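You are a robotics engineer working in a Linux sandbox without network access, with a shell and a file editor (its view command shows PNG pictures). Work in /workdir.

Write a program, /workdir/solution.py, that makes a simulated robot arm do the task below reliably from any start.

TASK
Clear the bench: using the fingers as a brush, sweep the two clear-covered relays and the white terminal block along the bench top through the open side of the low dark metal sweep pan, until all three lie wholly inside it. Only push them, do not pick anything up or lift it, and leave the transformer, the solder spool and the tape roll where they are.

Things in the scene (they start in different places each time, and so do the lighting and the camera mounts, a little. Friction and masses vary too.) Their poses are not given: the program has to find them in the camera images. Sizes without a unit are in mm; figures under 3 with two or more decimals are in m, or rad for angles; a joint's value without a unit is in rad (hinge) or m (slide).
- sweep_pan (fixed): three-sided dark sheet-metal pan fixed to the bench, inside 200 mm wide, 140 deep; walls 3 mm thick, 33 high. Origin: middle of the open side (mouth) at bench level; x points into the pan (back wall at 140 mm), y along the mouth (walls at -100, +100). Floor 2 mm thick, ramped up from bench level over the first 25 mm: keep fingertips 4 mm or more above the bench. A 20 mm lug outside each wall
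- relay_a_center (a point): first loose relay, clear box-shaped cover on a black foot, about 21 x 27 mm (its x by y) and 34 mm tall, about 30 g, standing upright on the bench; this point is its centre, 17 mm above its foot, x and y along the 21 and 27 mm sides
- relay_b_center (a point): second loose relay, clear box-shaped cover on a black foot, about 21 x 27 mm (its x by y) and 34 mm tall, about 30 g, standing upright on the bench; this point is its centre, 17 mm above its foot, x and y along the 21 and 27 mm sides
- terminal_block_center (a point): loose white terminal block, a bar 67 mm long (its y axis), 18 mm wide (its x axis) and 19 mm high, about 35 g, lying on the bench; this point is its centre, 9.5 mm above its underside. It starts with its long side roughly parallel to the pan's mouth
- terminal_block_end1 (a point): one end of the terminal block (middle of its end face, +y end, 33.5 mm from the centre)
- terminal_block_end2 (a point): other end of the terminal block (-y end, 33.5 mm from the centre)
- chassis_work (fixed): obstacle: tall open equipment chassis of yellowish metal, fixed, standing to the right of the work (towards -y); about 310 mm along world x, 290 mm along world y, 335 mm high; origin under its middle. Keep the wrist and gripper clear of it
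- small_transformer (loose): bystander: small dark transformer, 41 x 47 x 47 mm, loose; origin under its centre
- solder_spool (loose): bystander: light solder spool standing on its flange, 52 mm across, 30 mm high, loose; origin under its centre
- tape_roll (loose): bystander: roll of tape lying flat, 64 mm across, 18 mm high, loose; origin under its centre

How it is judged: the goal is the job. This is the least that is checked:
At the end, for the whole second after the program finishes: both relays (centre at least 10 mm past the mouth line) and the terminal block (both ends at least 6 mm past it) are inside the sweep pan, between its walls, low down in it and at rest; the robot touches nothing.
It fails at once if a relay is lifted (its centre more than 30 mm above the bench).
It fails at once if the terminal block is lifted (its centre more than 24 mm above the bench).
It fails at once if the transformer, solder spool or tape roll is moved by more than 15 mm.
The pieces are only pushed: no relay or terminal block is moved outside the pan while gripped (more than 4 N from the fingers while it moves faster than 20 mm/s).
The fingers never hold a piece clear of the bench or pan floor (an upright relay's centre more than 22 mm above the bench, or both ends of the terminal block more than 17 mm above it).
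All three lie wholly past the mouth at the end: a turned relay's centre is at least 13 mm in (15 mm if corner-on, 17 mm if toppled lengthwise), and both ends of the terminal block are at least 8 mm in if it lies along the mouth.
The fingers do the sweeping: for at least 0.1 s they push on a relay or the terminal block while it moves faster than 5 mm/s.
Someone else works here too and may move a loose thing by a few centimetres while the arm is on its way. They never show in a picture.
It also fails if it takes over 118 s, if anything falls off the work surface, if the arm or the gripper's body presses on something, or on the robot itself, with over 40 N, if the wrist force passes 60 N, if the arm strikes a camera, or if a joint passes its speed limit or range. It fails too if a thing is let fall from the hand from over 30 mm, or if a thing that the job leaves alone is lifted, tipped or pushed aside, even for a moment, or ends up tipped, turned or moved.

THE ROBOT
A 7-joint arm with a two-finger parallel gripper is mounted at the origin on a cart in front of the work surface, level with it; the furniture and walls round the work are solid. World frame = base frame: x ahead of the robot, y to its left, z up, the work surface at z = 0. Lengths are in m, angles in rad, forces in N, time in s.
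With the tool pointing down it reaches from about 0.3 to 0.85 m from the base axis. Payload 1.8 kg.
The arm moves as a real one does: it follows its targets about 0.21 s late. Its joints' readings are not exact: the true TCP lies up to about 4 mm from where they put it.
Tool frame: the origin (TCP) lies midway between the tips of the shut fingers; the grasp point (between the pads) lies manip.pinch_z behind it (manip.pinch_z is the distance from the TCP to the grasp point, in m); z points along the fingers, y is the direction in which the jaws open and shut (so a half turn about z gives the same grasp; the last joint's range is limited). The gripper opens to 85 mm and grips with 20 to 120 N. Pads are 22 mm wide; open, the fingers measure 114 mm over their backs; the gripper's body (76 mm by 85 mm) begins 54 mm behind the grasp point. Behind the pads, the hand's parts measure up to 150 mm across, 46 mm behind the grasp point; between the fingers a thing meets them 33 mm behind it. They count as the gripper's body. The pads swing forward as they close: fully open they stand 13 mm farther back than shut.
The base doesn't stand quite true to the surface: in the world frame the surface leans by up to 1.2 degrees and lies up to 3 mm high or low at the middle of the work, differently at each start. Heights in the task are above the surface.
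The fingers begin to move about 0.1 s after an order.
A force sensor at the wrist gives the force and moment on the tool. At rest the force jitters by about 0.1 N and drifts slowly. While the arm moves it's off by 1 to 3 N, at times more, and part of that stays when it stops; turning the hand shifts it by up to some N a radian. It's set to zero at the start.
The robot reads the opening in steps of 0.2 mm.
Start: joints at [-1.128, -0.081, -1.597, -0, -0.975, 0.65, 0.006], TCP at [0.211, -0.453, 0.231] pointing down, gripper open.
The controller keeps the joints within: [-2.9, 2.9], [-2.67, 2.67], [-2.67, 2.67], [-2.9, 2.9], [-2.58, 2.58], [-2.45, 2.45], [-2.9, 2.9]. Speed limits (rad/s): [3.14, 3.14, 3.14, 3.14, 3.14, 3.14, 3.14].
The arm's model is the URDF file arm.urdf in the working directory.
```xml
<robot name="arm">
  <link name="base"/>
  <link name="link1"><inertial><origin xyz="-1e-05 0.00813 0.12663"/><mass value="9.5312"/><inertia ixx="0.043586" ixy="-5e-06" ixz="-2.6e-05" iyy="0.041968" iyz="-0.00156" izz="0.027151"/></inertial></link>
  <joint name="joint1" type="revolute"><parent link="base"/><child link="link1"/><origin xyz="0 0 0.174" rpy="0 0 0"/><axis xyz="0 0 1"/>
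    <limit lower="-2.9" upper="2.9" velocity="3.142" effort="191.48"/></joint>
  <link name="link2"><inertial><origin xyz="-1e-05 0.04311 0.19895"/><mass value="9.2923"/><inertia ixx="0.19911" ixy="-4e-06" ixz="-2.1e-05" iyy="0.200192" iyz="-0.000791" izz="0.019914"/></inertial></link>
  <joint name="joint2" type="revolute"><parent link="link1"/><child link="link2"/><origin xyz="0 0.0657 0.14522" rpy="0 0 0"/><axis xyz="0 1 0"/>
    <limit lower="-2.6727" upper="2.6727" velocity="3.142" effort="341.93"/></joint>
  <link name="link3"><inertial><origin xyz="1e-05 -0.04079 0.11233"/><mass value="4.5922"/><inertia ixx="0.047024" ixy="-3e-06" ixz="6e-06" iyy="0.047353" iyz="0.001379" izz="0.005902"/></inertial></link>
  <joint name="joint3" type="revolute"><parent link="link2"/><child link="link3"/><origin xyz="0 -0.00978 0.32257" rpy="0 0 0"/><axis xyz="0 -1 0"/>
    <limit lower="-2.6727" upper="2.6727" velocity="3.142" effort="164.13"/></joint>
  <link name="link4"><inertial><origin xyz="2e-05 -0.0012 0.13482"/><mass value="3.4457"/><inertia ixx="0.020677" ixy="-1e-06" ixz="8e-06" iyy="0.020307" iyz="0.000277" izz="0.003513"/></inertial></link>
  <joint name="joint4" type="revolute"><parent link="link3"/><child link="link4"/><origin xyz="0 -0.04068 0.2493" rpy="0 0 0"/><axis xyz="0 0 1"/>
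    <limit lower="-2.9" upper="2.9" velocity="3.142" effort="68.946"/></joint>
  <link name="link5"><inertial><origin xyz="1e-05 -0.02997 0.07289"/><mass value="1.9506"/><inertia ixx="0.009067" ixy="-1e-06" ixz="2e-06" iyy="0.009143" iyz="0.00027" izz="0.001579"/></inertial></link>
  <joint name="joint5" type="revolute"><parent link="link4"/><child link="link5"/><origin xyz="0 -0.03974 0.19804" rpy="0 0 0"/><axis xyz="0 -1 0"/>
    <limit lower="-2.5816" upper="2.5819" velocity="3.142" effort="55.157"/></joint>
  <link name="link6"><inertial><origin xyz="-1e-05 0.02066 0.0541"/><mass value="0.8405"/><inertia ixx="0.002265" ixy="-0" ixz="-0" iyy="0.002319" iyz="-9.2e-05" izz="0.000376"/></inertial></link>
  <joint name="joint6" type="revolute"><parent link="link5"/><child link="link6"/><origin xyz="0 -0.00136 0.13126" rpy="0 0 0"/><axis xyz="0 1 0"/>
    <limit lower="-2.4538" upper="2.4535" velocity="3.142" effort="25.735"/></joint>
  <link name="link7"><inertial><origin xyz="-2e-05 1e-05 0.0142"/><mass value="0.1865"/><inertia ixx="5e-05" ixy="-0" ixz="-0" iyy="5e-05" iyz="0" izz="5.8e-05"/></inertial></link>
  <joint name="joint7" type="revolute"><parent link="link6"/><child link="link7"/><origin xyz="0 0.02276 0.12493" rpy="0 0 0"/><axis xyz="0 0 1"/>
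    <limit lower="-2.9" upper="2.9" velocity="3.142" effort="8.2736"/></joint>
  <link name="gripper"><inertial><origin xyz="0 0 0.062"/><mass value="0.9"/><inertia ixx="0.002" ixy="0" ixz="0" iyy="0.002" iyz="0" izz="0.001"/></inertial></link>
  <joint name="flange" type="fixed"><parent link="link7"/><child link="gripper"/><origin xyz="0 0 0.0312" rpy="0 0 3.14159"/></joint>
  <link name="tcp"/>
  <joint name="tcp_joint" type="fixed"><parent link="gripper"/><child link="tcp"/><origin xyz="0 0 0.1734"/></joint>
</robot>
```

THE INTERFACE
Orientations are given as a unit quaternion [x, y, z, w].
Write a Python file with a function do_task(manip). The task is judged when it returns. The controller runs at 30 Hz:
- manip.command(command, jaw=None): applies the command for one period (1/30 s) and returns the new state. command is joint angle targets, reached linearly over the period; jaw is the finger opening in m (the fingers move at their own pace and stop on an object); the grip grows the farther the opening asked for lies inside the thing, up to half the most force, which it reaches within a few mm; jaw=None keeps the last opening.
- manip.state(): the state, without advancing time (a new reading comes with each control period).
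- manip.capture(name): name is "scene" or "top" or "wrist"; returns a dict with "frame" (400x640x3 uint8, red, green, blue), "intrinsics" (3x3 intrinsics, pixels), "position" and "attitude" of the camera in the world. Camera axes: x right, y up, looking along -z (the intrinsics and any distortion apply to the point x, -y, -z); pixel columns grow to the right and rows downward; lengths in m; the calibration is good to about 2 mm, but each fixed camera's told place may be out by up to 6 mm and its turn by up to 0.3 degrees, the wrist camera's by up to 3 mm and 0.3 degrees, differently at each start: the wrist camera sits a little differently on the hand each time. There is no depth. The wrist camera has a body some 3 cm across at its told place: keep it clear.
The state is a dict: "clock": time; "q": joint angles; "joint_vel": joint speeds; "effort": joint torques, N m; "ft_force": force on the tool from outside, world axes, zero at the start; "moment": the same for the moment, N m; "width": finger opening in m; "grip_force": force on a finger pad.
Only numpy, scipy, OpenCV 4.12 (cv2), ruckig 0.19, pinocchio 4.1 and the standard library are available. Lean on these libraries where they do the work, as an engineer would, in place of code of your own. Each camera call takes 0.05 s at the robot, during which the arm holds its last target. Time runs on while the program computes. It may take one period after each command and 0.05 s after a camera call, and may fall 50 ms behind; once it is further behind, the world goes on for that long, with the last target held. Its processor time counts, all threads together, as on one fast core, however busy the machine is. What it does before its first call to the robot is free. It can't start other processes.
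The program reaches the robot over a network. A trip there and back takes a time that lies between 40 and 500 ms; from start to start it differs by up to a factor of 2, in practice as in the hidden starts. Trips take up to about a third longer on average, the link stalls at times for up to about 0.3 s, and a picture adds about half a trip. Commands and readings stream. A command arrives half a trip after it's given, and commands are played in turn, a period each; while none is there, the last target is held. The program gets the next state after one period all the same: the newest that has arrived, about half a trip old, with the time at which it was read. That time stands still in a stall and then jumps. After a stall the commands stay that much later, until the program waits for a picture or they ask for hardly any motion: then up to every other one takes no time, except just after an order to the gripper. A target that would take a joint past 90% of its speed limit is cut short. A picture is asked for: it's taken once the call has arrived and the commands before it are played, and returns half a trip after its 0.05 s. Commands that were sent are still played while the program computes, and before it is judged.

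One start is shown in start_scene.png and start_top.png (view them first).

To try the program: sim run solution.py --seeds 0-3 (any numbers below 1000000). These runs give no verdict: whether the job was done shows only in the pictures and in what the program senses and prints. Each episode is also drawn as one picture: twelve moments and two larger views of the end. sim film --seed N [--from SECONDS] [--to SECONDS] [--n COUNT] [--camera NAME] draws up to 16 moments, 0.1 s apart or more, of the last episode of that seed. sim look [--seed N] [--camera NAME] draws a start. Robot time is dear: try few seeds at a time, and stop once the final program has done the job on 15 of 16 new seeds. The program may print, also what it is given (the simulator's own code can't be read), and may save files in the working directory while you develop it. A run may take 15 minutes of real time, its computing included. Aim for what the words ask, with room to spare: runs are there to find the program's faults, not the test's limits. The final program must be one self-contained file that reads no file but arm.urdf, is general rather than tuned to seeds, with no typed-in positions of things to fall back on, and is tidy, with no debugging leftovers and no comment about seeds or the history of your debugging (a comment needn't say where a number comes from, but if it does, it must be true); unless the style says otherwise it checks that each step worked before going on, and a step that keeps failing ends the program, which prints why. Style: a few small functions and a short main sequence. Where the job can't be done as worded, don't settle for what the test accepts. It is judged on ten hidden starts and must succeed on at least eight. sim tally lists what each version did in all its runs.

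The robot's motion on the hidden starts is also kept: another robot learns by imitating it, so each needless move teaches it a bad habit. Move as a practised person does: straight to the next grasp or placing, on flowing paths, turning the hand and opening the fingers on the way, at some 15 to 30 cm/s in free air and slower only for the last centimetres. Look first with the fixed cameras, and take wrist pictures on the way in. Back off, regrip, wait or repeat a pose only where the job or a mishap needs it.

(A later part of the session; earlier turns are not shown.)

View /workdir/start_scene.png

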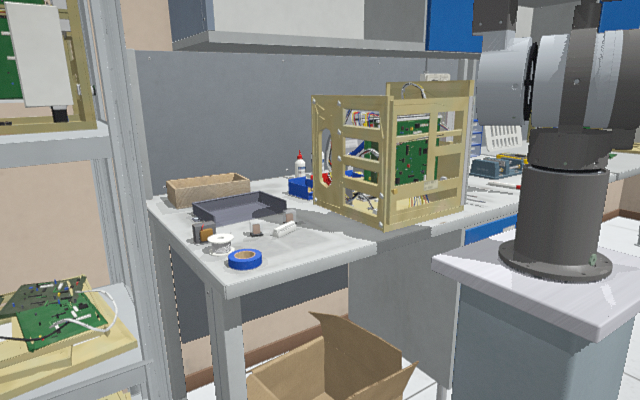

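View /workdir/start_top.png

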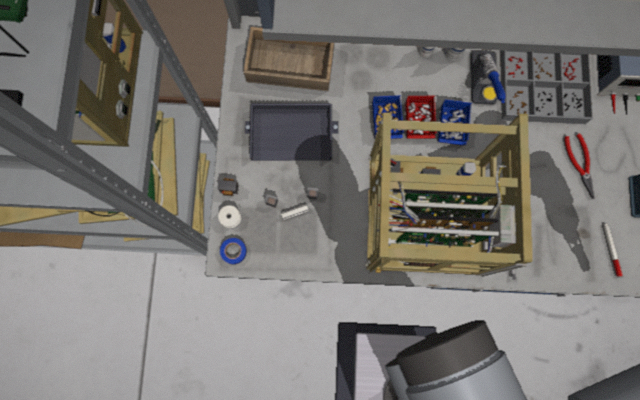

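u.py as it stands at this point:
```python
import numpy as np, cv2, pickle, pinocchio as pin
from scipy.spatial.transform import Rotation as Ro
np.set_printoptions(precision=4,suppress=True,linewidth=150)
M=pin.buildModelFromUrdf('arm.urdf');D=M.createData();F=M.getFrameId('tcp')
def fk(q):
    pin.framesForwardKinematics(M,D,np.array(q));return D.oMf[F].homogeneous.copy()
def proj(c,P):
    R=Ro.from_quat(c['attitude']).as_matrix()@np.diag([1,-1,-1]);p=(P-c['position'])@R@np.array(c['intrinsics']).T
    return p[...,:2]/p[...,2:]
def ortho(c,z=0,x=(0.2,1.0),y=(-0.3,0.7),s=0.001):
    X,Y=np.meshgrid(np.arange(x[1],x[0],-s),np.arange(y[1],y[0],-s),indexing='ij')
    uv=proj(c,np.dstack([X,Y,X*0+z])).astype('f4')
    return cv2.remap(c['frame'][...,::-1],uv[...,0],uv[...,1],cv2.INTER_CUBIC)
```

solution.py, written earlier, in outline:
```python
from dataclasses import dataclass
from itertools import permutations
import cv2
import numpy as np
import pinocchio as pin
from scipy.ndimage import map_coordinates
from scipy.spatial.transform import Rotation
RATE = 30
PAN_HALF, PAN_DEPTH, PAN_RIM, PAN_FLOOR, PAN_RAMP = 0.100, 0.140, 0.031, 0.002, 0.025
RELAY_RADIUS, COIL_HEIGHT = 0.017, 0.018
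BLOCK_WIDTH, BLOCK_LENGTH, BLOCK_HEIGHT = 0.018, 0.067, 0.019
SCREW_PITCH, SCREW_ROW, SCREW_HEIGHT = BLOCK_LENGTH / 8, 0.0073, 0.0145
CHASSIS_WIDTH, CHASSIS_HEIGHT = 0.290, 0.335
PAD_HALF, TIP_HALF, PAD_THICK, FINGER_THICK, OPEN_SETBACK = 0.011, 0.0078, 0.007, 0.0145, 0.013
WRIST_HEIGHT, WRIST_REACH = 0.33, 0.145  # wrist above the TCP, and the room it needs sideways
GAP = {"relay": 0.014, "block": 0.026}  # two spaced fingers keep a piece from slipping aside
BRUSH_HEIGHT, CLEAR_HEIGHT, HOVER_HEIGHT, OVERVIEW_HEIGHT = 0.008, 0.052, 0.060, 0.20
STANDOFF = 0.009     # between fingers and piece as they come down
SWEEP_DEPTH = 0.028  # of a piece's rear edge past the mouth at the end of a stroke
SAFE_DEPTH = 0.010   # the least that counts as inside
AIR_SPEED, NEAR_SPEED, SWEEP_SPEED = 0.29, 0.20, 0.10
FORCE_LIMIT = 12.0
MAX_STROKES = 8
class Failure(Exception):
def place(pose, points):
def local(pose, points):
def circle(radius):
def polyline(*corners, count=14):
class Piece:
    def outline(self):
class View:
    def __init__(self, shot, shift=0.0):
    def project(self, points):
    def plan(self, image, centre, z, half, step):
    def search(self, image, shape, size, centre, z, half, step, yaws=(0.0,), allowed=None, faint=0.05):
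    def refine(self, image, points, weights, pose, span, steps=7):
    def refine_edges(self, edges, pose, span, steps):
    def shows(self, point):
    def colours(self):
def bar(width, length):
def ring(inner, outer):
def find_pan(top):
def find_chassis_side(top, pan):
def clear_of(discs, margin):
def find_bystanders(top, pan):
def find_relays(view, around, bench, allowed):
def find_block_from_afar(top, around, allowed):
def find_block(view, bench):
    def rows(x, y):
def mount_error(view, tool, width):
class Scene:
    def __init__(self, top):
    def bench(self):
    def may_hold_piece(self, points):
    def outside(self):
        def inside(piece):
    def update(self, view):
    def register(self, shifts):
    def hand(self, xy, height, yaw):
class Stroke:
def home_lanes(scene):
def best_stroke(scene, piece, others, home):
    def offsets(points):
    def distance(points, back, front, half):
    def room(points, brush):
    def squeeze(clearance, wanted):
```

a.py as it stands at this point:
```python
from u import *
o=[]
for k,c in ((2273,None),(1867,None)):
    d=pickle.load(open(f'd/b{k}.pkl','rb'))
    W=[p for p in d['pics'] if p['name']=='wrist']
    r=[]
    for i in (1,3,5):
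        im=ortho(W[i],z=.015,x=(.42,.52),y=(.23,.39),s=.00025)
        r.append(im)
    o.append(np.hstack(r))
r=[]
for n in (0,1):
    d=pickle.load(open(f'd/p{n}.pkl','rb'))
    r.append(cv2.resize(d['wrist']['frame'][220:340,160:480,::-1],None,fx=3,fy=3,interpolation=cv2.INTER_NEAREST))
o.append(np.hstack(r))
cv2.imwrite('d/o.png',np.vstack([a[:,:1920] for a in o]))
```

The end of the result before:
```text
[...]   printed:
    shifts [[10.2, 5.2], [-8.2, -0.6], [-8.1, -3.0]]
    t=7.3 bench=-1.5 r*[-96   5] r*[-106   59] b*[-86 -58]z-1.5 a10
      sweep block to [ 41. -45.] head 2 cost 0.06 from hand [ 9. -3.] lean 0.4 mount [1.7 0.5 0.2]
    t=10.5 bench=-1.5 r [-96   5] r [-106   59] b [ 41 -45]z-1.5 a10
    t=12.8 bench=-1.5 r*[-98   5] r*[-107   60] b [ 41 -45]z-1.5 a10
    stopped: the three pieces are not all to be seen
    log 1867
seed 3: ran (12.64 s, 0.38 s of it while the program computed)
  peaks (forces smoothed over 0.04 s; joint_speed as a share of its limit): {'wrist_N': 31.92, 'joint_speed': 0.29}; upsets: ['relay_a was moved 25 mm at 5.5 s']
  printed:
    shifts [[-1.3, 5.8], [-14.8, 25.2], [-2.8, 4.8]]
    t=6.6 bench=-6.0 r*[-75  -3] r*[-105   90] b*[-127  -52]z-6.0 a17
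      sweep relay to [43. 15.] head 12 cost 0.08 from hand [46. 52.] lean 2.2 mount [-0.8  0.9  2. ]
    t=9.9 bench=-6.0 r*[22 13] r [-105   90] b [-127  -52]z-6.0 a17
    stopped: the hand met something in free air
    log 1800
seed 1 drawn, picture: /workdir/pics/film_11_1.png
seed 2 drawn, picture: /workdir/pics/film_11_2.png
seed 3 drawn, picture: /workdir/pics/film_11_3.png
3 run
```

```bash
cd /workdir; cat > v.py <<'E'
from u import *
import sys, solution as S
rows=[]
for k in sys.argv[1:]:
    d=pickle.load(open(f'd/r{k}.pkl','rb'));ims=[]
    for e in d['ev']:
        p=d['pics'][e['i']];v=S.View(p);v.centre=e['centre'];im=p['frame'][...,::-1].copy()
        def draw(P,c): cv2.polylines(im,[np.round(v.project(P)*8).astype(np.int32)],True,c,1,cv2.LINE_AA,3)
        draw(S.place(e['pan']+[0,0,e['bench'],0],[(0,.1,0),(0,-.1,0),(.14,-.1,0),(.14,.1,0)]),(0,255,0))
        for kind,pose,seen in e['pieces']: draw(S.Piece(kind,pose).outline()+[0,0,.016],(0,0,255) if seen else (255,0,0))
        for x,y,r in e['by']:draw(S.place([x,y,0,0],S.circle(r)),(255,0,255))
        ims.append(im[:330])
    while len(ims)%3: ims.append(ims[0]*0)
    rows+=[np.hstack(ims[i:i+3]) for i in range(0,len(ims),3)]
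cv2.imwrite('d/v.png',np.vstack(rows))
E
python3 v.py 2273 1867 1800
cat > f.py <<'E'
from u import *
import sys
d=pickle.load(open(f'd/r{sys.argv[1]}.pkl','rb'))
for q,j,s in d['cmd'][::2]:
    if float(sys.argv[2])<s['clock']<float(sys.argv[3]):print(round(s['clock'],2),fk(q)[:3,3],fk(s['q'])[:3,3],s['ft_force'].round(1),round(s['width'],4),round(s['grip_force'],1))
E
python3 f.py 1800 7 13
```

View /workdir/d/v.png

```text
7.01 [0.3995 0.2835 0.0593] [0.3849 0.2669 0.0657] [-0.1 -0.  -0.2] 0.0259 0.0
7.08 [0.4076 0.2927 0.0558] [0.3849 0.2669 0.0657] [-0.2 -0.  -0.1] 0.0259 0.0
7.14 [0.4157 0.3019 0.0521] [0.3849 0.2669 0.0657] [-0.4  0.2 -0.1] 0.0259 0.0
7.22 [0.4227 0.3098 0.0478] [0.3849 0.2669 0.0656] [-0.1 -0.2 -0.2] 0.0259 0.0
7.28 [0.4275 0.3152 0.0424] [0.385  0.267  0.0653] [-0.  -0.3  0.4] 0.0259 0.0
7.32 [0.4298 0.3179 0.0356] [0.3851 0.267  0.0648] [-0.4  0.1  0.3] 0.0259 0.0
7.44 [0.4305 0.3186 0.028 ] [0.3865 0.2684 0.06  ] [-0.7 -0.2 -0.7] 0.0259 0.0
7.49 [0.4305 0.3186 0.02  ] [0.3896 0.271  0.0594] [-0.  -0.8 -0.1] 0.0259 0.0
7.56 [0.431  0.3187 0.0127] [0.3946 0.2769 0.059 ] [-0.  -0.5 -0.1] 0.0259 0.0
7.62 [0.4329 0.3191 0.0069] [0.4009 0.2839 0.0575] [ 0.1  0.  -0. ] 0.0202 0.0
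7.7 [0.4366 0.3199 0.0036] [0.4083 0.2922 0.0541] [-0.4 -0.6 -0.1] 0.0142 0.0
7.77 [0.4421 0.3211 0.0024] [0.4148 0.2995 0.0501] [ 0.  -0.2  0.3] 0.0139 0.0
7.83 [0.4484 0.3224 0.0023] [0.4205 0.3057 0.0454] [ 0.5 -0.3  0.1] 0.0139 0.0
7.9 [0.4549 0.3238 0.0024] [0.4244 0.3102 0.0401] [-0.6 -0.   1.1] 0.0139 0.0
7.98 [0.4614 0.3252 0.0025] [0.4274 0.3139 0.0325] [-0.5  0.1  0.3] 0.0139 0.0
8.05 [0.4679 0.3265 0.0026] [0.4286 0.3158 0.0262] [-0.4 -0.5 -0.3] 0.0139 0.0
8.12 [0.4744 0.3279 0.0027] [0.4314 0.3183 0.0212] [ 0.1 -0.6  0.2] 0.0139 0.0
8.18 [0.481  0.3293 0.0028] [0.4336 0.3202 0.0169] [0.5 0.  0.2] 0.0139 0.0
8.24 [0.4875 0.3307 0.0029] [0.4336 0.3204 0.0104] [-0.1  0.3 -0.1] 0.0139 0.0
8.28 [0.494 0.332 0.003] [0.433  0.3199 0.0063] [-1.3  0.2 -0.4] 0.0139 0.0
8.35 [0.5005 0.3334 0.0031] [0.4359 0.32   0.0025] [-0.7 -0.5 -0.8] 0.0139 0.0
8.42 [0.507  0.3348 0.0032] [0.4431 0.3221 0.0023] [-0.4 -0.4 -0.5] 0.0139 0.0
8.51 [0.5135 0.3362 0.0033] [0.4538 0.3249 0.003 ] [ 0.1 -0.3  0.2] 0.0139 0.0
8.57 [0.52   0.3375 0.0034] [0.4615 0.3267 0.0032] [ 0.2 -0.2 -0. ] 0.0139 0.0
8.6 [0.5265 0.3389 0.0035] [0.4644 0.3274 0.0033] [0.1 0.2 0.2] 0.0139 0.0
8.67 [0.533  0.3403 0.0036] [0.4711 0.3287 0.0033] [-0.4 -0.   0.5] 0.0139 0.0
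8.73 [0.5395 0.3417 0.0037] [0.4774 0.3298 0.0031] [-0.4  0.1 -0.5] 0.0139 0.1
8.8 [0.546  0.343  0.0038] [0.4839 0.3311 0.003 ] [-0.7  0.1  0. ] 0.0139 0.1
8.87 [0.552  0.3443 0.0039] [0.4904 0.3324 0.003 ] [-0.8 -0.3 -0.4] 0.0139 0.1
8.94 [0.5567 0.3453 0.0039] [0.4976 0.3339 0.003 ] [ 0.1 -0.2 -0. ] 0.0139 0.1
9.01 [0.5595 0.3459 0.004 ] [0.5041 0.3352 0.003 ] [ 0.1 -0.3 -0.3] 0.0139 0.1
9.07 [0.5605 0.3461 0.004 ] [0.5106 0.3366 0.0029] [ 0.   0.6 -0.1] 0.0139 0.1
9.14 [0.5607 0.3461 0.004 ] [0.517  0.3379 0.0029] [-0.1 -0.4 -0.2] 0.0139 0.1
10.09 [0.5607 0.3461 0.004 ] [0.5451 0.3434 0.0029] [-23.6  -1.   21.9] 0.0139 12.0
10.16 [0.5603 0.3461 0.0044] [0.5451 0.3434 0.0029] [-23.5  -0.9  21.6] 0.0139 12.0
10.23 [0.5588 0.3458 0.006 ] [0.5451 0.3434 0.0029] [-23.7  -1.2  21.7] 0.0139 12.0
10.3 [0.5556 0.3451 0.0095] [0.5451 0.3434 0.0029] [-23.7  -1.1  21.7] 0.0139 12.0
10.36 [0.5501 0.3439 0.0153] [0.5451 0.3434 0.0029] [-23.5  -1.2  21.7] 0.0139 12.0
10.43 [0.543  0.3425 0.0231] [0.5451 0.3434 0.0029] [-23.6  -1.2  21.7] 0.0139 12.0
10.49 [0.5355 0.3412 0.0318] [0.5451 0.3434 0.0029] [-23.9  -1.1  21.9] 0.0139 12.0
10.51 [0.5291 0.3407 0.04  ] [0.5451 0.3434 0.0029] [-23.5  -1.1  21.7] 0.0139 12.0
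10.53 [0.5247 0.3408 0.0465] [0.5451 0.3434 0.0029] [-23.5  -1.   21.8] 0.0139 12.0
10.6 [0.5224 0.3414 0.0509] [0.5451 0.3434 0.0029] [-23.6  -0.8  21.7] 0.0139 12.0
10.67 [0.5215 0.342  0.0531] [0.5451 0.3434 0.0029] [-23.5  -1.2  21.7] 0.0139 12.0
10.82 [0.5214 0.3424 0.0539] [0.5458 0.3434 0.0031] [-18.7  -0.7  12.5] 0.0139 7.3
10.86 [0.5214 0.3424 0.054 ] [0.5498 0.3443 0.0036] [-5.  -1.7  0.2] 0.0139 1.0
```

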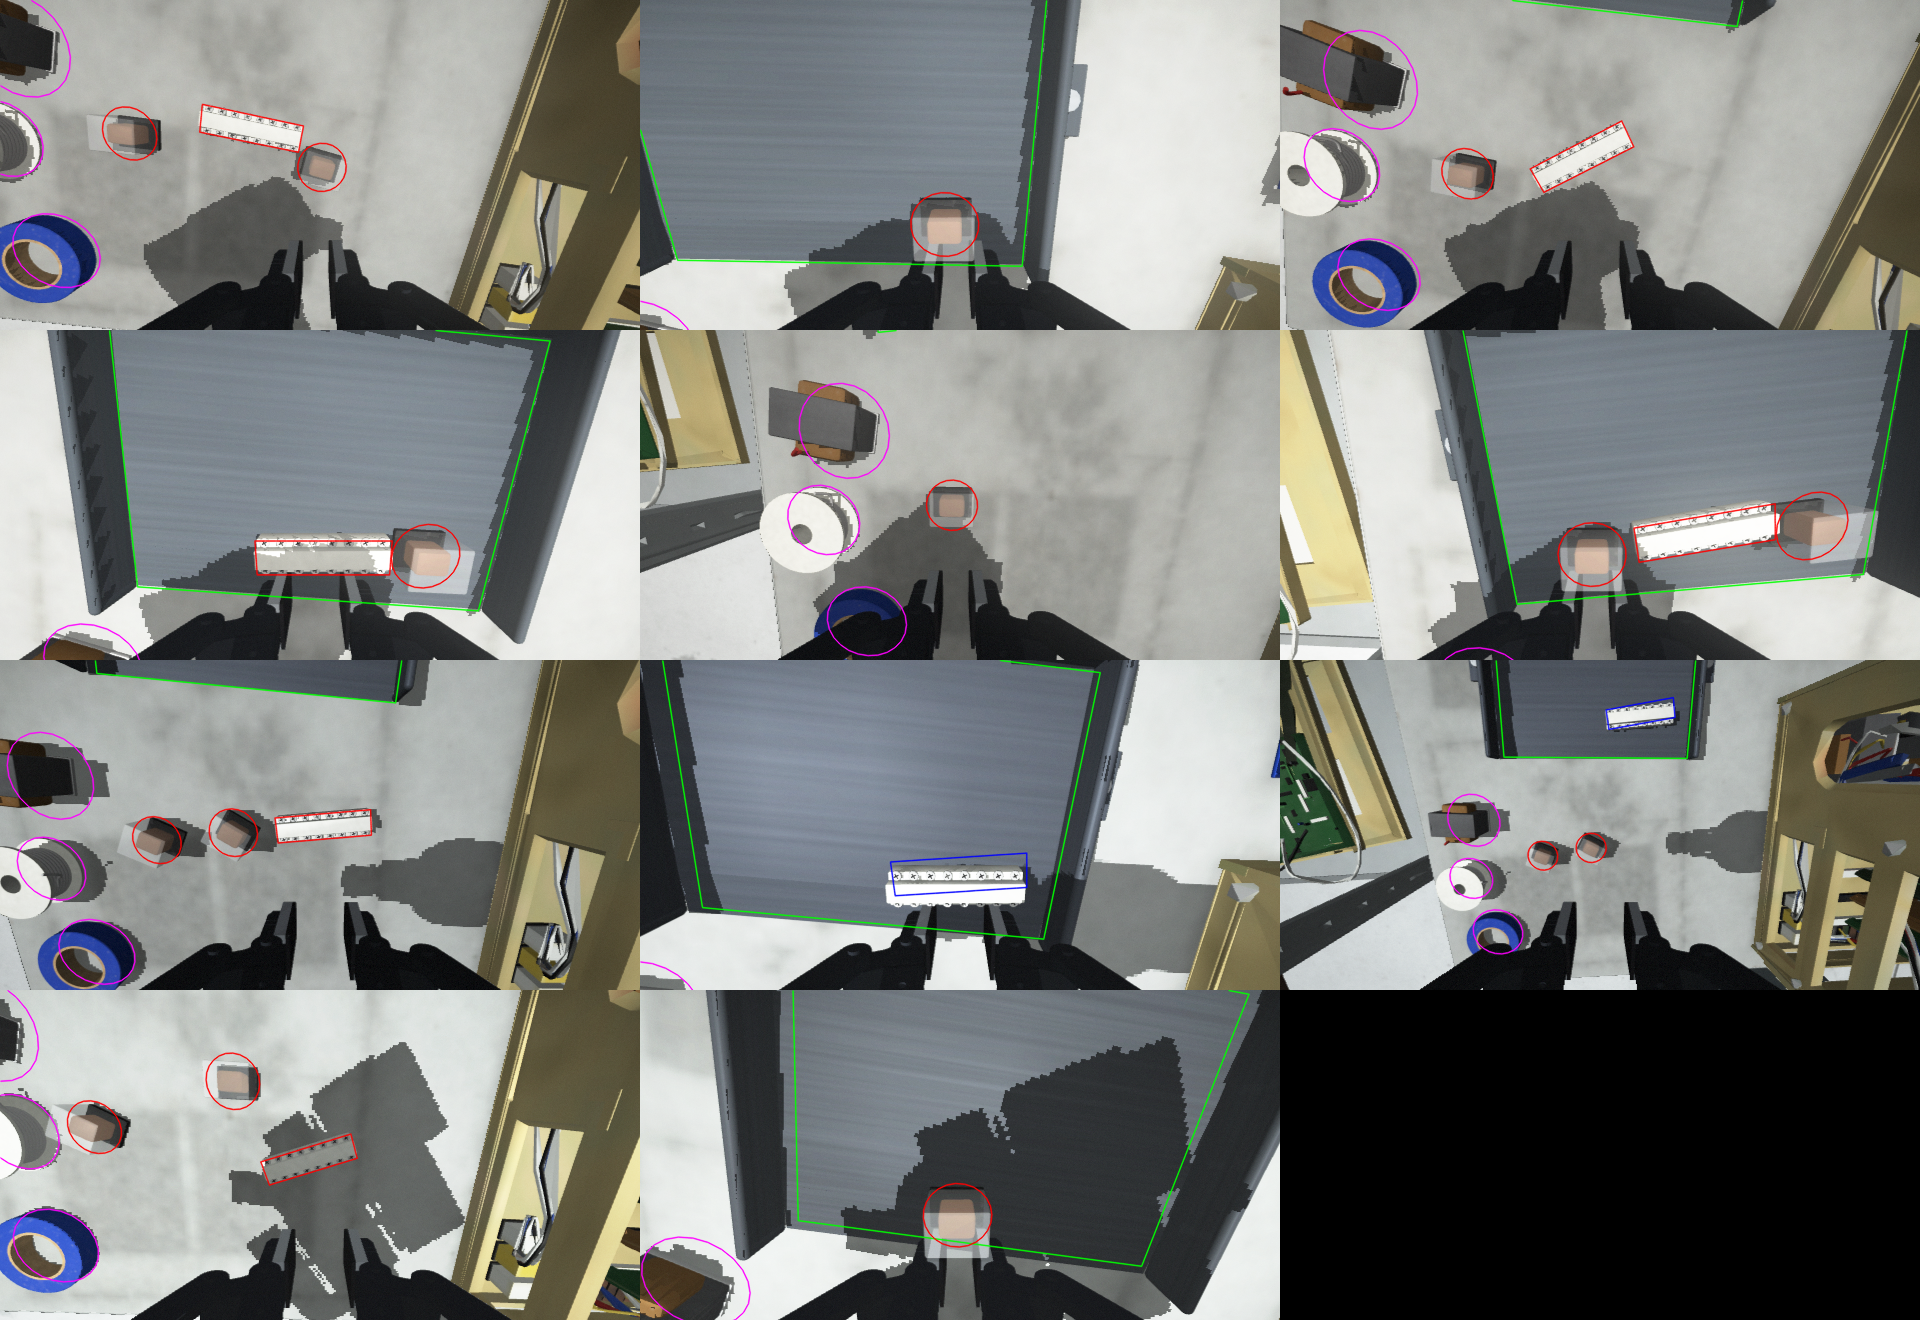

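```bash
cd /workdir; cat > g.py <<'E'
from u import *
import solution as S,time
from scipy.ndimage import map_coordinates as mc
from scipy.optimize import minimize
pl=S.polyline
def edges(ro=.1045,rz=.031,foot=.1):
    d=.0006;E=[(pl((0,-.09,0),(0,.09,0),count=40),(-d,0,0))]
    for s in(-1,1):
        E+=[(pl((.003,s*ro,rz),(.135,s*ro,rz),count=50),(0,s*d,0)),
            (np.vstack([pl((.002,s*foot,0),(.025,s*foot,.002),count=10),pl((.027,s*foot,.002),(.135,s*foot,.002),count=40)]),(0,-s*d,0))]
    return E
def score(v,E,p,per=False):
    R=Ro.from_euler('xyz',[p[4],p[5],p[3]]).as_matrix();o=[]
    for P,st in E:
        a=v.project((P+st)@R.T+p[:3]);b=v.project((P-st)@R.T+p[:3])
        ok=(a[:,0]>1)&(a[:,0]<638)&(a[:,1]>1)&(a[:,1]<290)
        c=mc(v.shade,a.T[::-1],order=1,mode='nearest')-mc(v.shade,b.T[::-1],order=1,mode='nearest')
        o.append((np.tanh(c/.4)*ok))
    return [round(float(x.sum()/max(1,(x!=0).sum())),2) for x in o] if per else sum(x.sum() for x in o)
if __name__=='__main__':
  tiles=[]
  for k in (2273,1867,1800):
    r=pickle.load(open(f'd/r{k}.pkl','rb'));e0=r['ev'][0];pan=e0['pan'];sh=e0['centre']-r['pics'][e0['i']]['position']
    V=[]
    if k!=1800: V=[(S.View(p,sh),p['pose']) for p in pickle.load(open(f'd/b{k}.pkl','rb'))['pics'] if p['name']=='wrist'];V=[V[i] for i in(0,1,2,3,6,7)]
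    for e in r['ev']:
        v=S.View(r['pics'][e['i']]);v.centre=e['centre']
        if v.centre[0]>.56 or v.centre[2]>.3:V.append((v,v.centre))
    print(k,pan,e0['bench'])
    for v,n in V:
        E=edges();best=None;rng=np.random.default_rng(0)
        c=[np.r_[pan,0,0]+np.r_[rng.uniform(-1,1,4)*[.004,.006,.008,.012],0,0] for i in range(1500)]
        c.sort(key=lambda p:-score(v,E,p))
        sc=np.array([.001,.001,.002,.005,.01,.01])
        rs=[minimize(lambda x:-score(v,E,p0+np.r_[x,0,0]*sc),np.zeros(4),method='Nelder-Mead',options=dict(initial_simplex=np.vstack([np.zeros(4),np.eye(4)]),xatol=.02,fatol=.01)) for p0 in c[:5]]
        i=np.argmin([x.fun for x in rs]);p=c[i]+np.r_[rs[i].x,0,0]*sc
        r6=minimize(lambda x:-score(v,E,p+x*sc),np.zeros(6),method='Nelder-Mead',options=dict(initial_simplex=np.vstack([np.zeros(6),np.eye(6)*.5]),xatol=.02,fatol=.01));p6=p+r6.x*sc
        print(n[:3],p[:4],score(v,E,p,1),p6[2:3],np.degrees(p6[4:]).round(1),score(v,E,p6,1))
        im=cv2.resize(v.rgb[...,::-1].astype('u1'),None,fx=3,fy=3,interpolation=cv2.INTER_NEAREST)
        for P,_ in E:
            for q in v.project(S.place(p[:4],P))[::2]: cv2.circle(im,tuple(np.round(q*3+1).astype(int)),1,(0,0,255),-1)
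        tiles.append(im)
  cv2.imwrite('d/o.png',np.vstack([tiles[i][a:b] for i,a,b in((12,0,330),(15,450,900),(-1,480,1000),(14,400,800))]))
E
python3 g.py
```

View /workdir/d/o.png

```text
2273 [0.5532 0.3557 0.     0.1496] -0.002
[0.42 0.33 0.22] [ 0.5544  0.3553 -0.0031  0.1465] [0.7, 0.71, 0.19, 0.72, 0.62] [-0.0033] [ 0.6 -0.1] [0.71, 0.7, 0.17, 0.72, 0.64]
[0.42 0.33 0.22] [ 0.5544  0.3551 -0.0024  0.1463] [0.71, 0.65, 0.26, 0.72, 0.62] [-0.0024] [-0.  0.] [0.71, 0.64, 0.26, 0.72, 0.62]
[0.46 0.33 0.13] [ 0.5547  0.3554 -0.0022  0.1453] [0.78, 0.75, 0.29, 0.69, 0.72] [-0.0018] [0.3 1.3] [0.79, 0.74, 0.27, 0.71, 0.76]
[0.46 0.33 0.13] [ 0.5547  0.3552 -0.0025  0.1497] [0.78, 0.77, 0.27, 0.7, 0.7] [-0.0021] [-0.4  0.3] [0.78, 0.79, 0.3, 0.68, 0.7]
[0.55 0.33 0.06] [ 0.5529  0.359  -0.0067  0.1415] [0.69, 0.52, 0.01, 0.84, 0.82] [-0.0062] [0.3 1. ] [0.8, 0.55, 0.03, 0.89, 0.88]
[0.55 0.33 0.06] [ 0.5528  0.359  -0.0065  0.1404] [0.67, 0.49, 0.0, 0.85, 0.83] [-0.007] [0.8 0.9] [0.79, 0.5, 0.1, 0.87, 0.85]
[0.6437 0.3076 0.1478] [ 0.5543  0.3552 -0.0019  0.1517] [0.65, 0.72, 0.45, 0.0, 0.69] [-0.0006] [-0.1  1.5] [0.65, 0.75, 0.49, 0.0, 0.93]
[0.6368 0.3699 0.148 ] [ 0.5538  0.3554 -0.0028  0.1459] [0.66, 0.51, 0.28, 0.74, 0.78] [-0.0011] [0.1 1.3] [0.67, 0.84, 0.52, 0.9, 0.92]
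[0.629  0.4114 0.148 ] [ 0.5506  0.3575 -0.008   0.1431] [0.6, -0.16, 0.37, 0.78, 0.82] [-0.0064] [-0.1  1.4] [0.67, 0.0, 0.51, 0.79, 0.84]
1867 [ 0.5466  0.3337  0.     -0.0658] -0.0014999999999999996
[0.42 0.33 0.22] [ 0.5455  0.3364  0.0016 -0.061 ] [0.82, 0.49, 0.71, 0.61, 0.53] [0.0007] [ 1.4 -0.8] [0.82, 0.5, 0.67, 0.78, 0.59]
[0.42 0.33 0.22] [ 0.5454  0.3364  0.0016 -0.0628] [0.82, 0.48, 0.72, 0.65, 0.53] [0.0013] [ 1.3 -0.2] [0.82, 0.47, 0.7, 0.77, 0.63]
[0.46 0.33 0.13] [ 0.546   0.337   0.0014 -0.0631] [0.86, 0.49, 0.78, 0.63, 0.54] [0.0012] [1.6 0.1] [0.86, 0.46, 0.74, 0.83, 0.71]
[0.46 0.33 0.13] [ 0.5458  0.337   0.0016 -0.062 ] [0.88, 0.46, 0.8, 0.69, 0.55] [0.0013] [ 1.5 -0.2] [0.87, 0.44, 0.76, 0.85, 0.67]
[0.55 0.33 0.06] [ 0.5462  0.338   0.0017 -0.06  ] [0.88, 0.91, 0.81, 0.73, 0.64] [0.0017] [0.6 0.1] [0.87, 0.9, 0.78, 0.8, 0.68]
[0.55 0.33 0.06] [ 0.546   0.3379  0.0016 -0.0583] [0.89, 0.91, 0.81, 0.75, 0.63] [0.0017] [1. 0.] [0.88, 0.88, 0.77, 0.83, 0.72]
[0.6303 0.2883 0.1498] [ 0.547   0.3384  0.0025 -0.0622] [0.64, 0.78, 0.84, 0.0, 0.82] [0.0023] [0.5 0.2] [0.68, 0.77, 0.85, 0.0, 0.83]
[0.5244 0.3313 0.3302] [ 0.5452  0.3369  0.0021 -0.0614] [0.86, 0.42, 0.75, 0.54, 0.58] [0.0017] [ 1.8 -0.3] [0.85, 0.39, 0.71, 0.7, 0.71]
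1800 [0.5416 0.3334 0.     0.0598] -0.006
[0.6165 0.3594 0.1414] [0.5402 0.3361 0.0012 0.0584] [0.7, 0.9, 0.54, 0.82, 0.21] [0.0007] [ 0.4 -0.6] [0.74, 0.93, 0.57, 0.93, 0.2]
```

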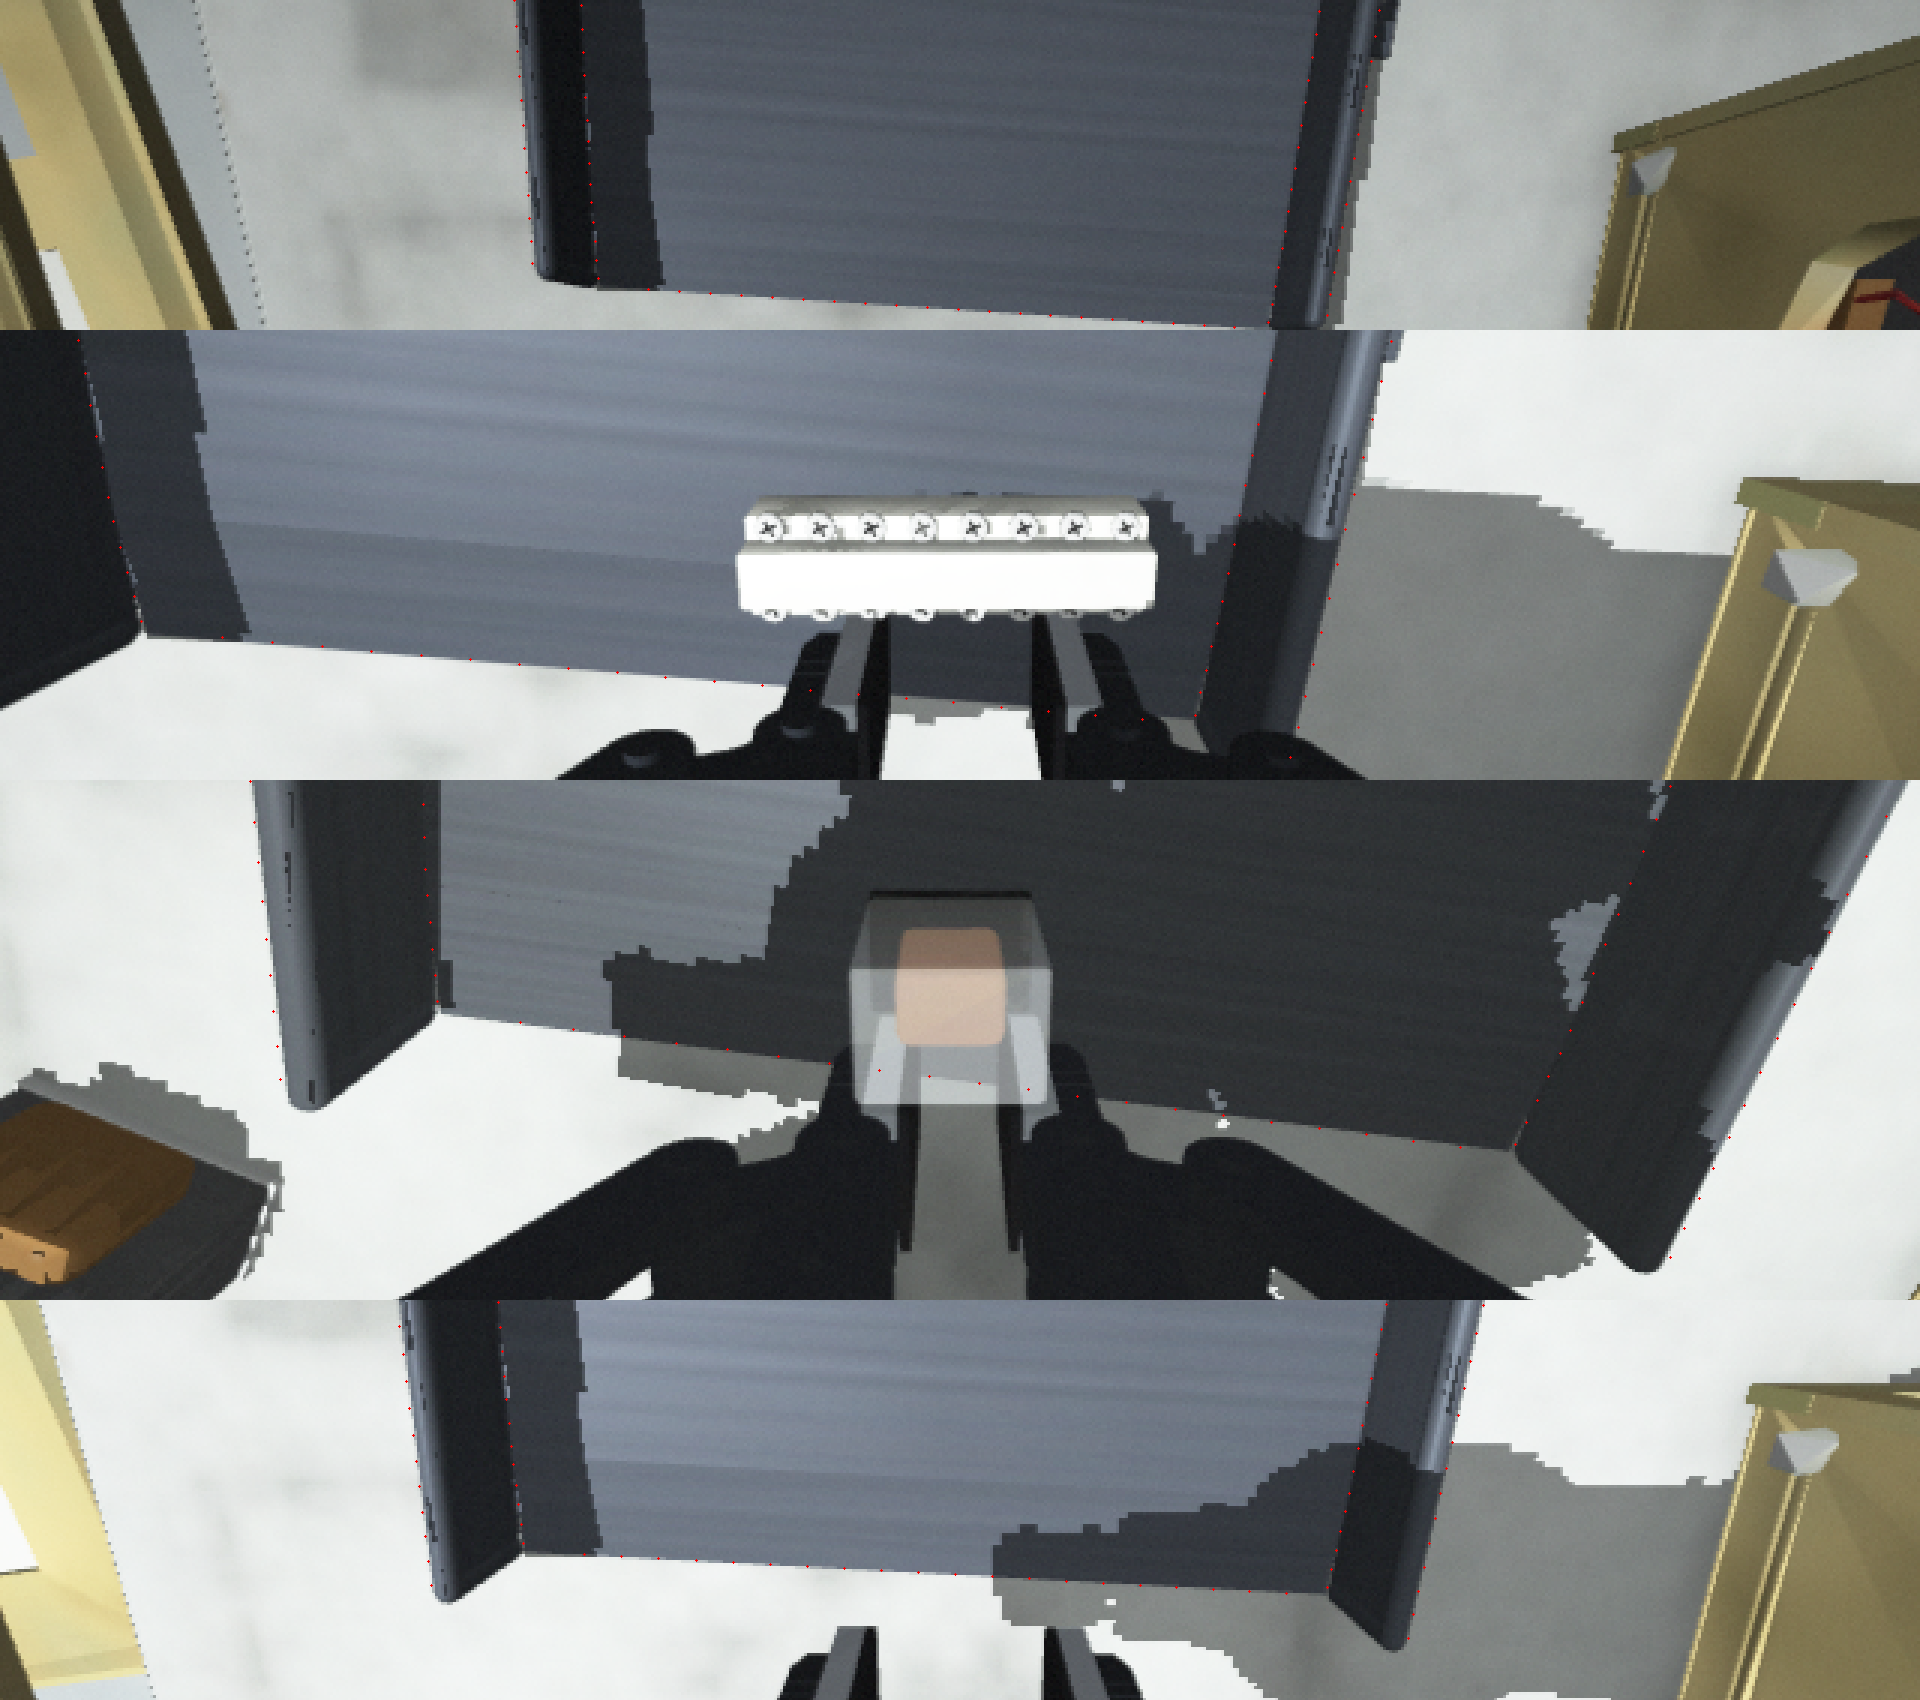

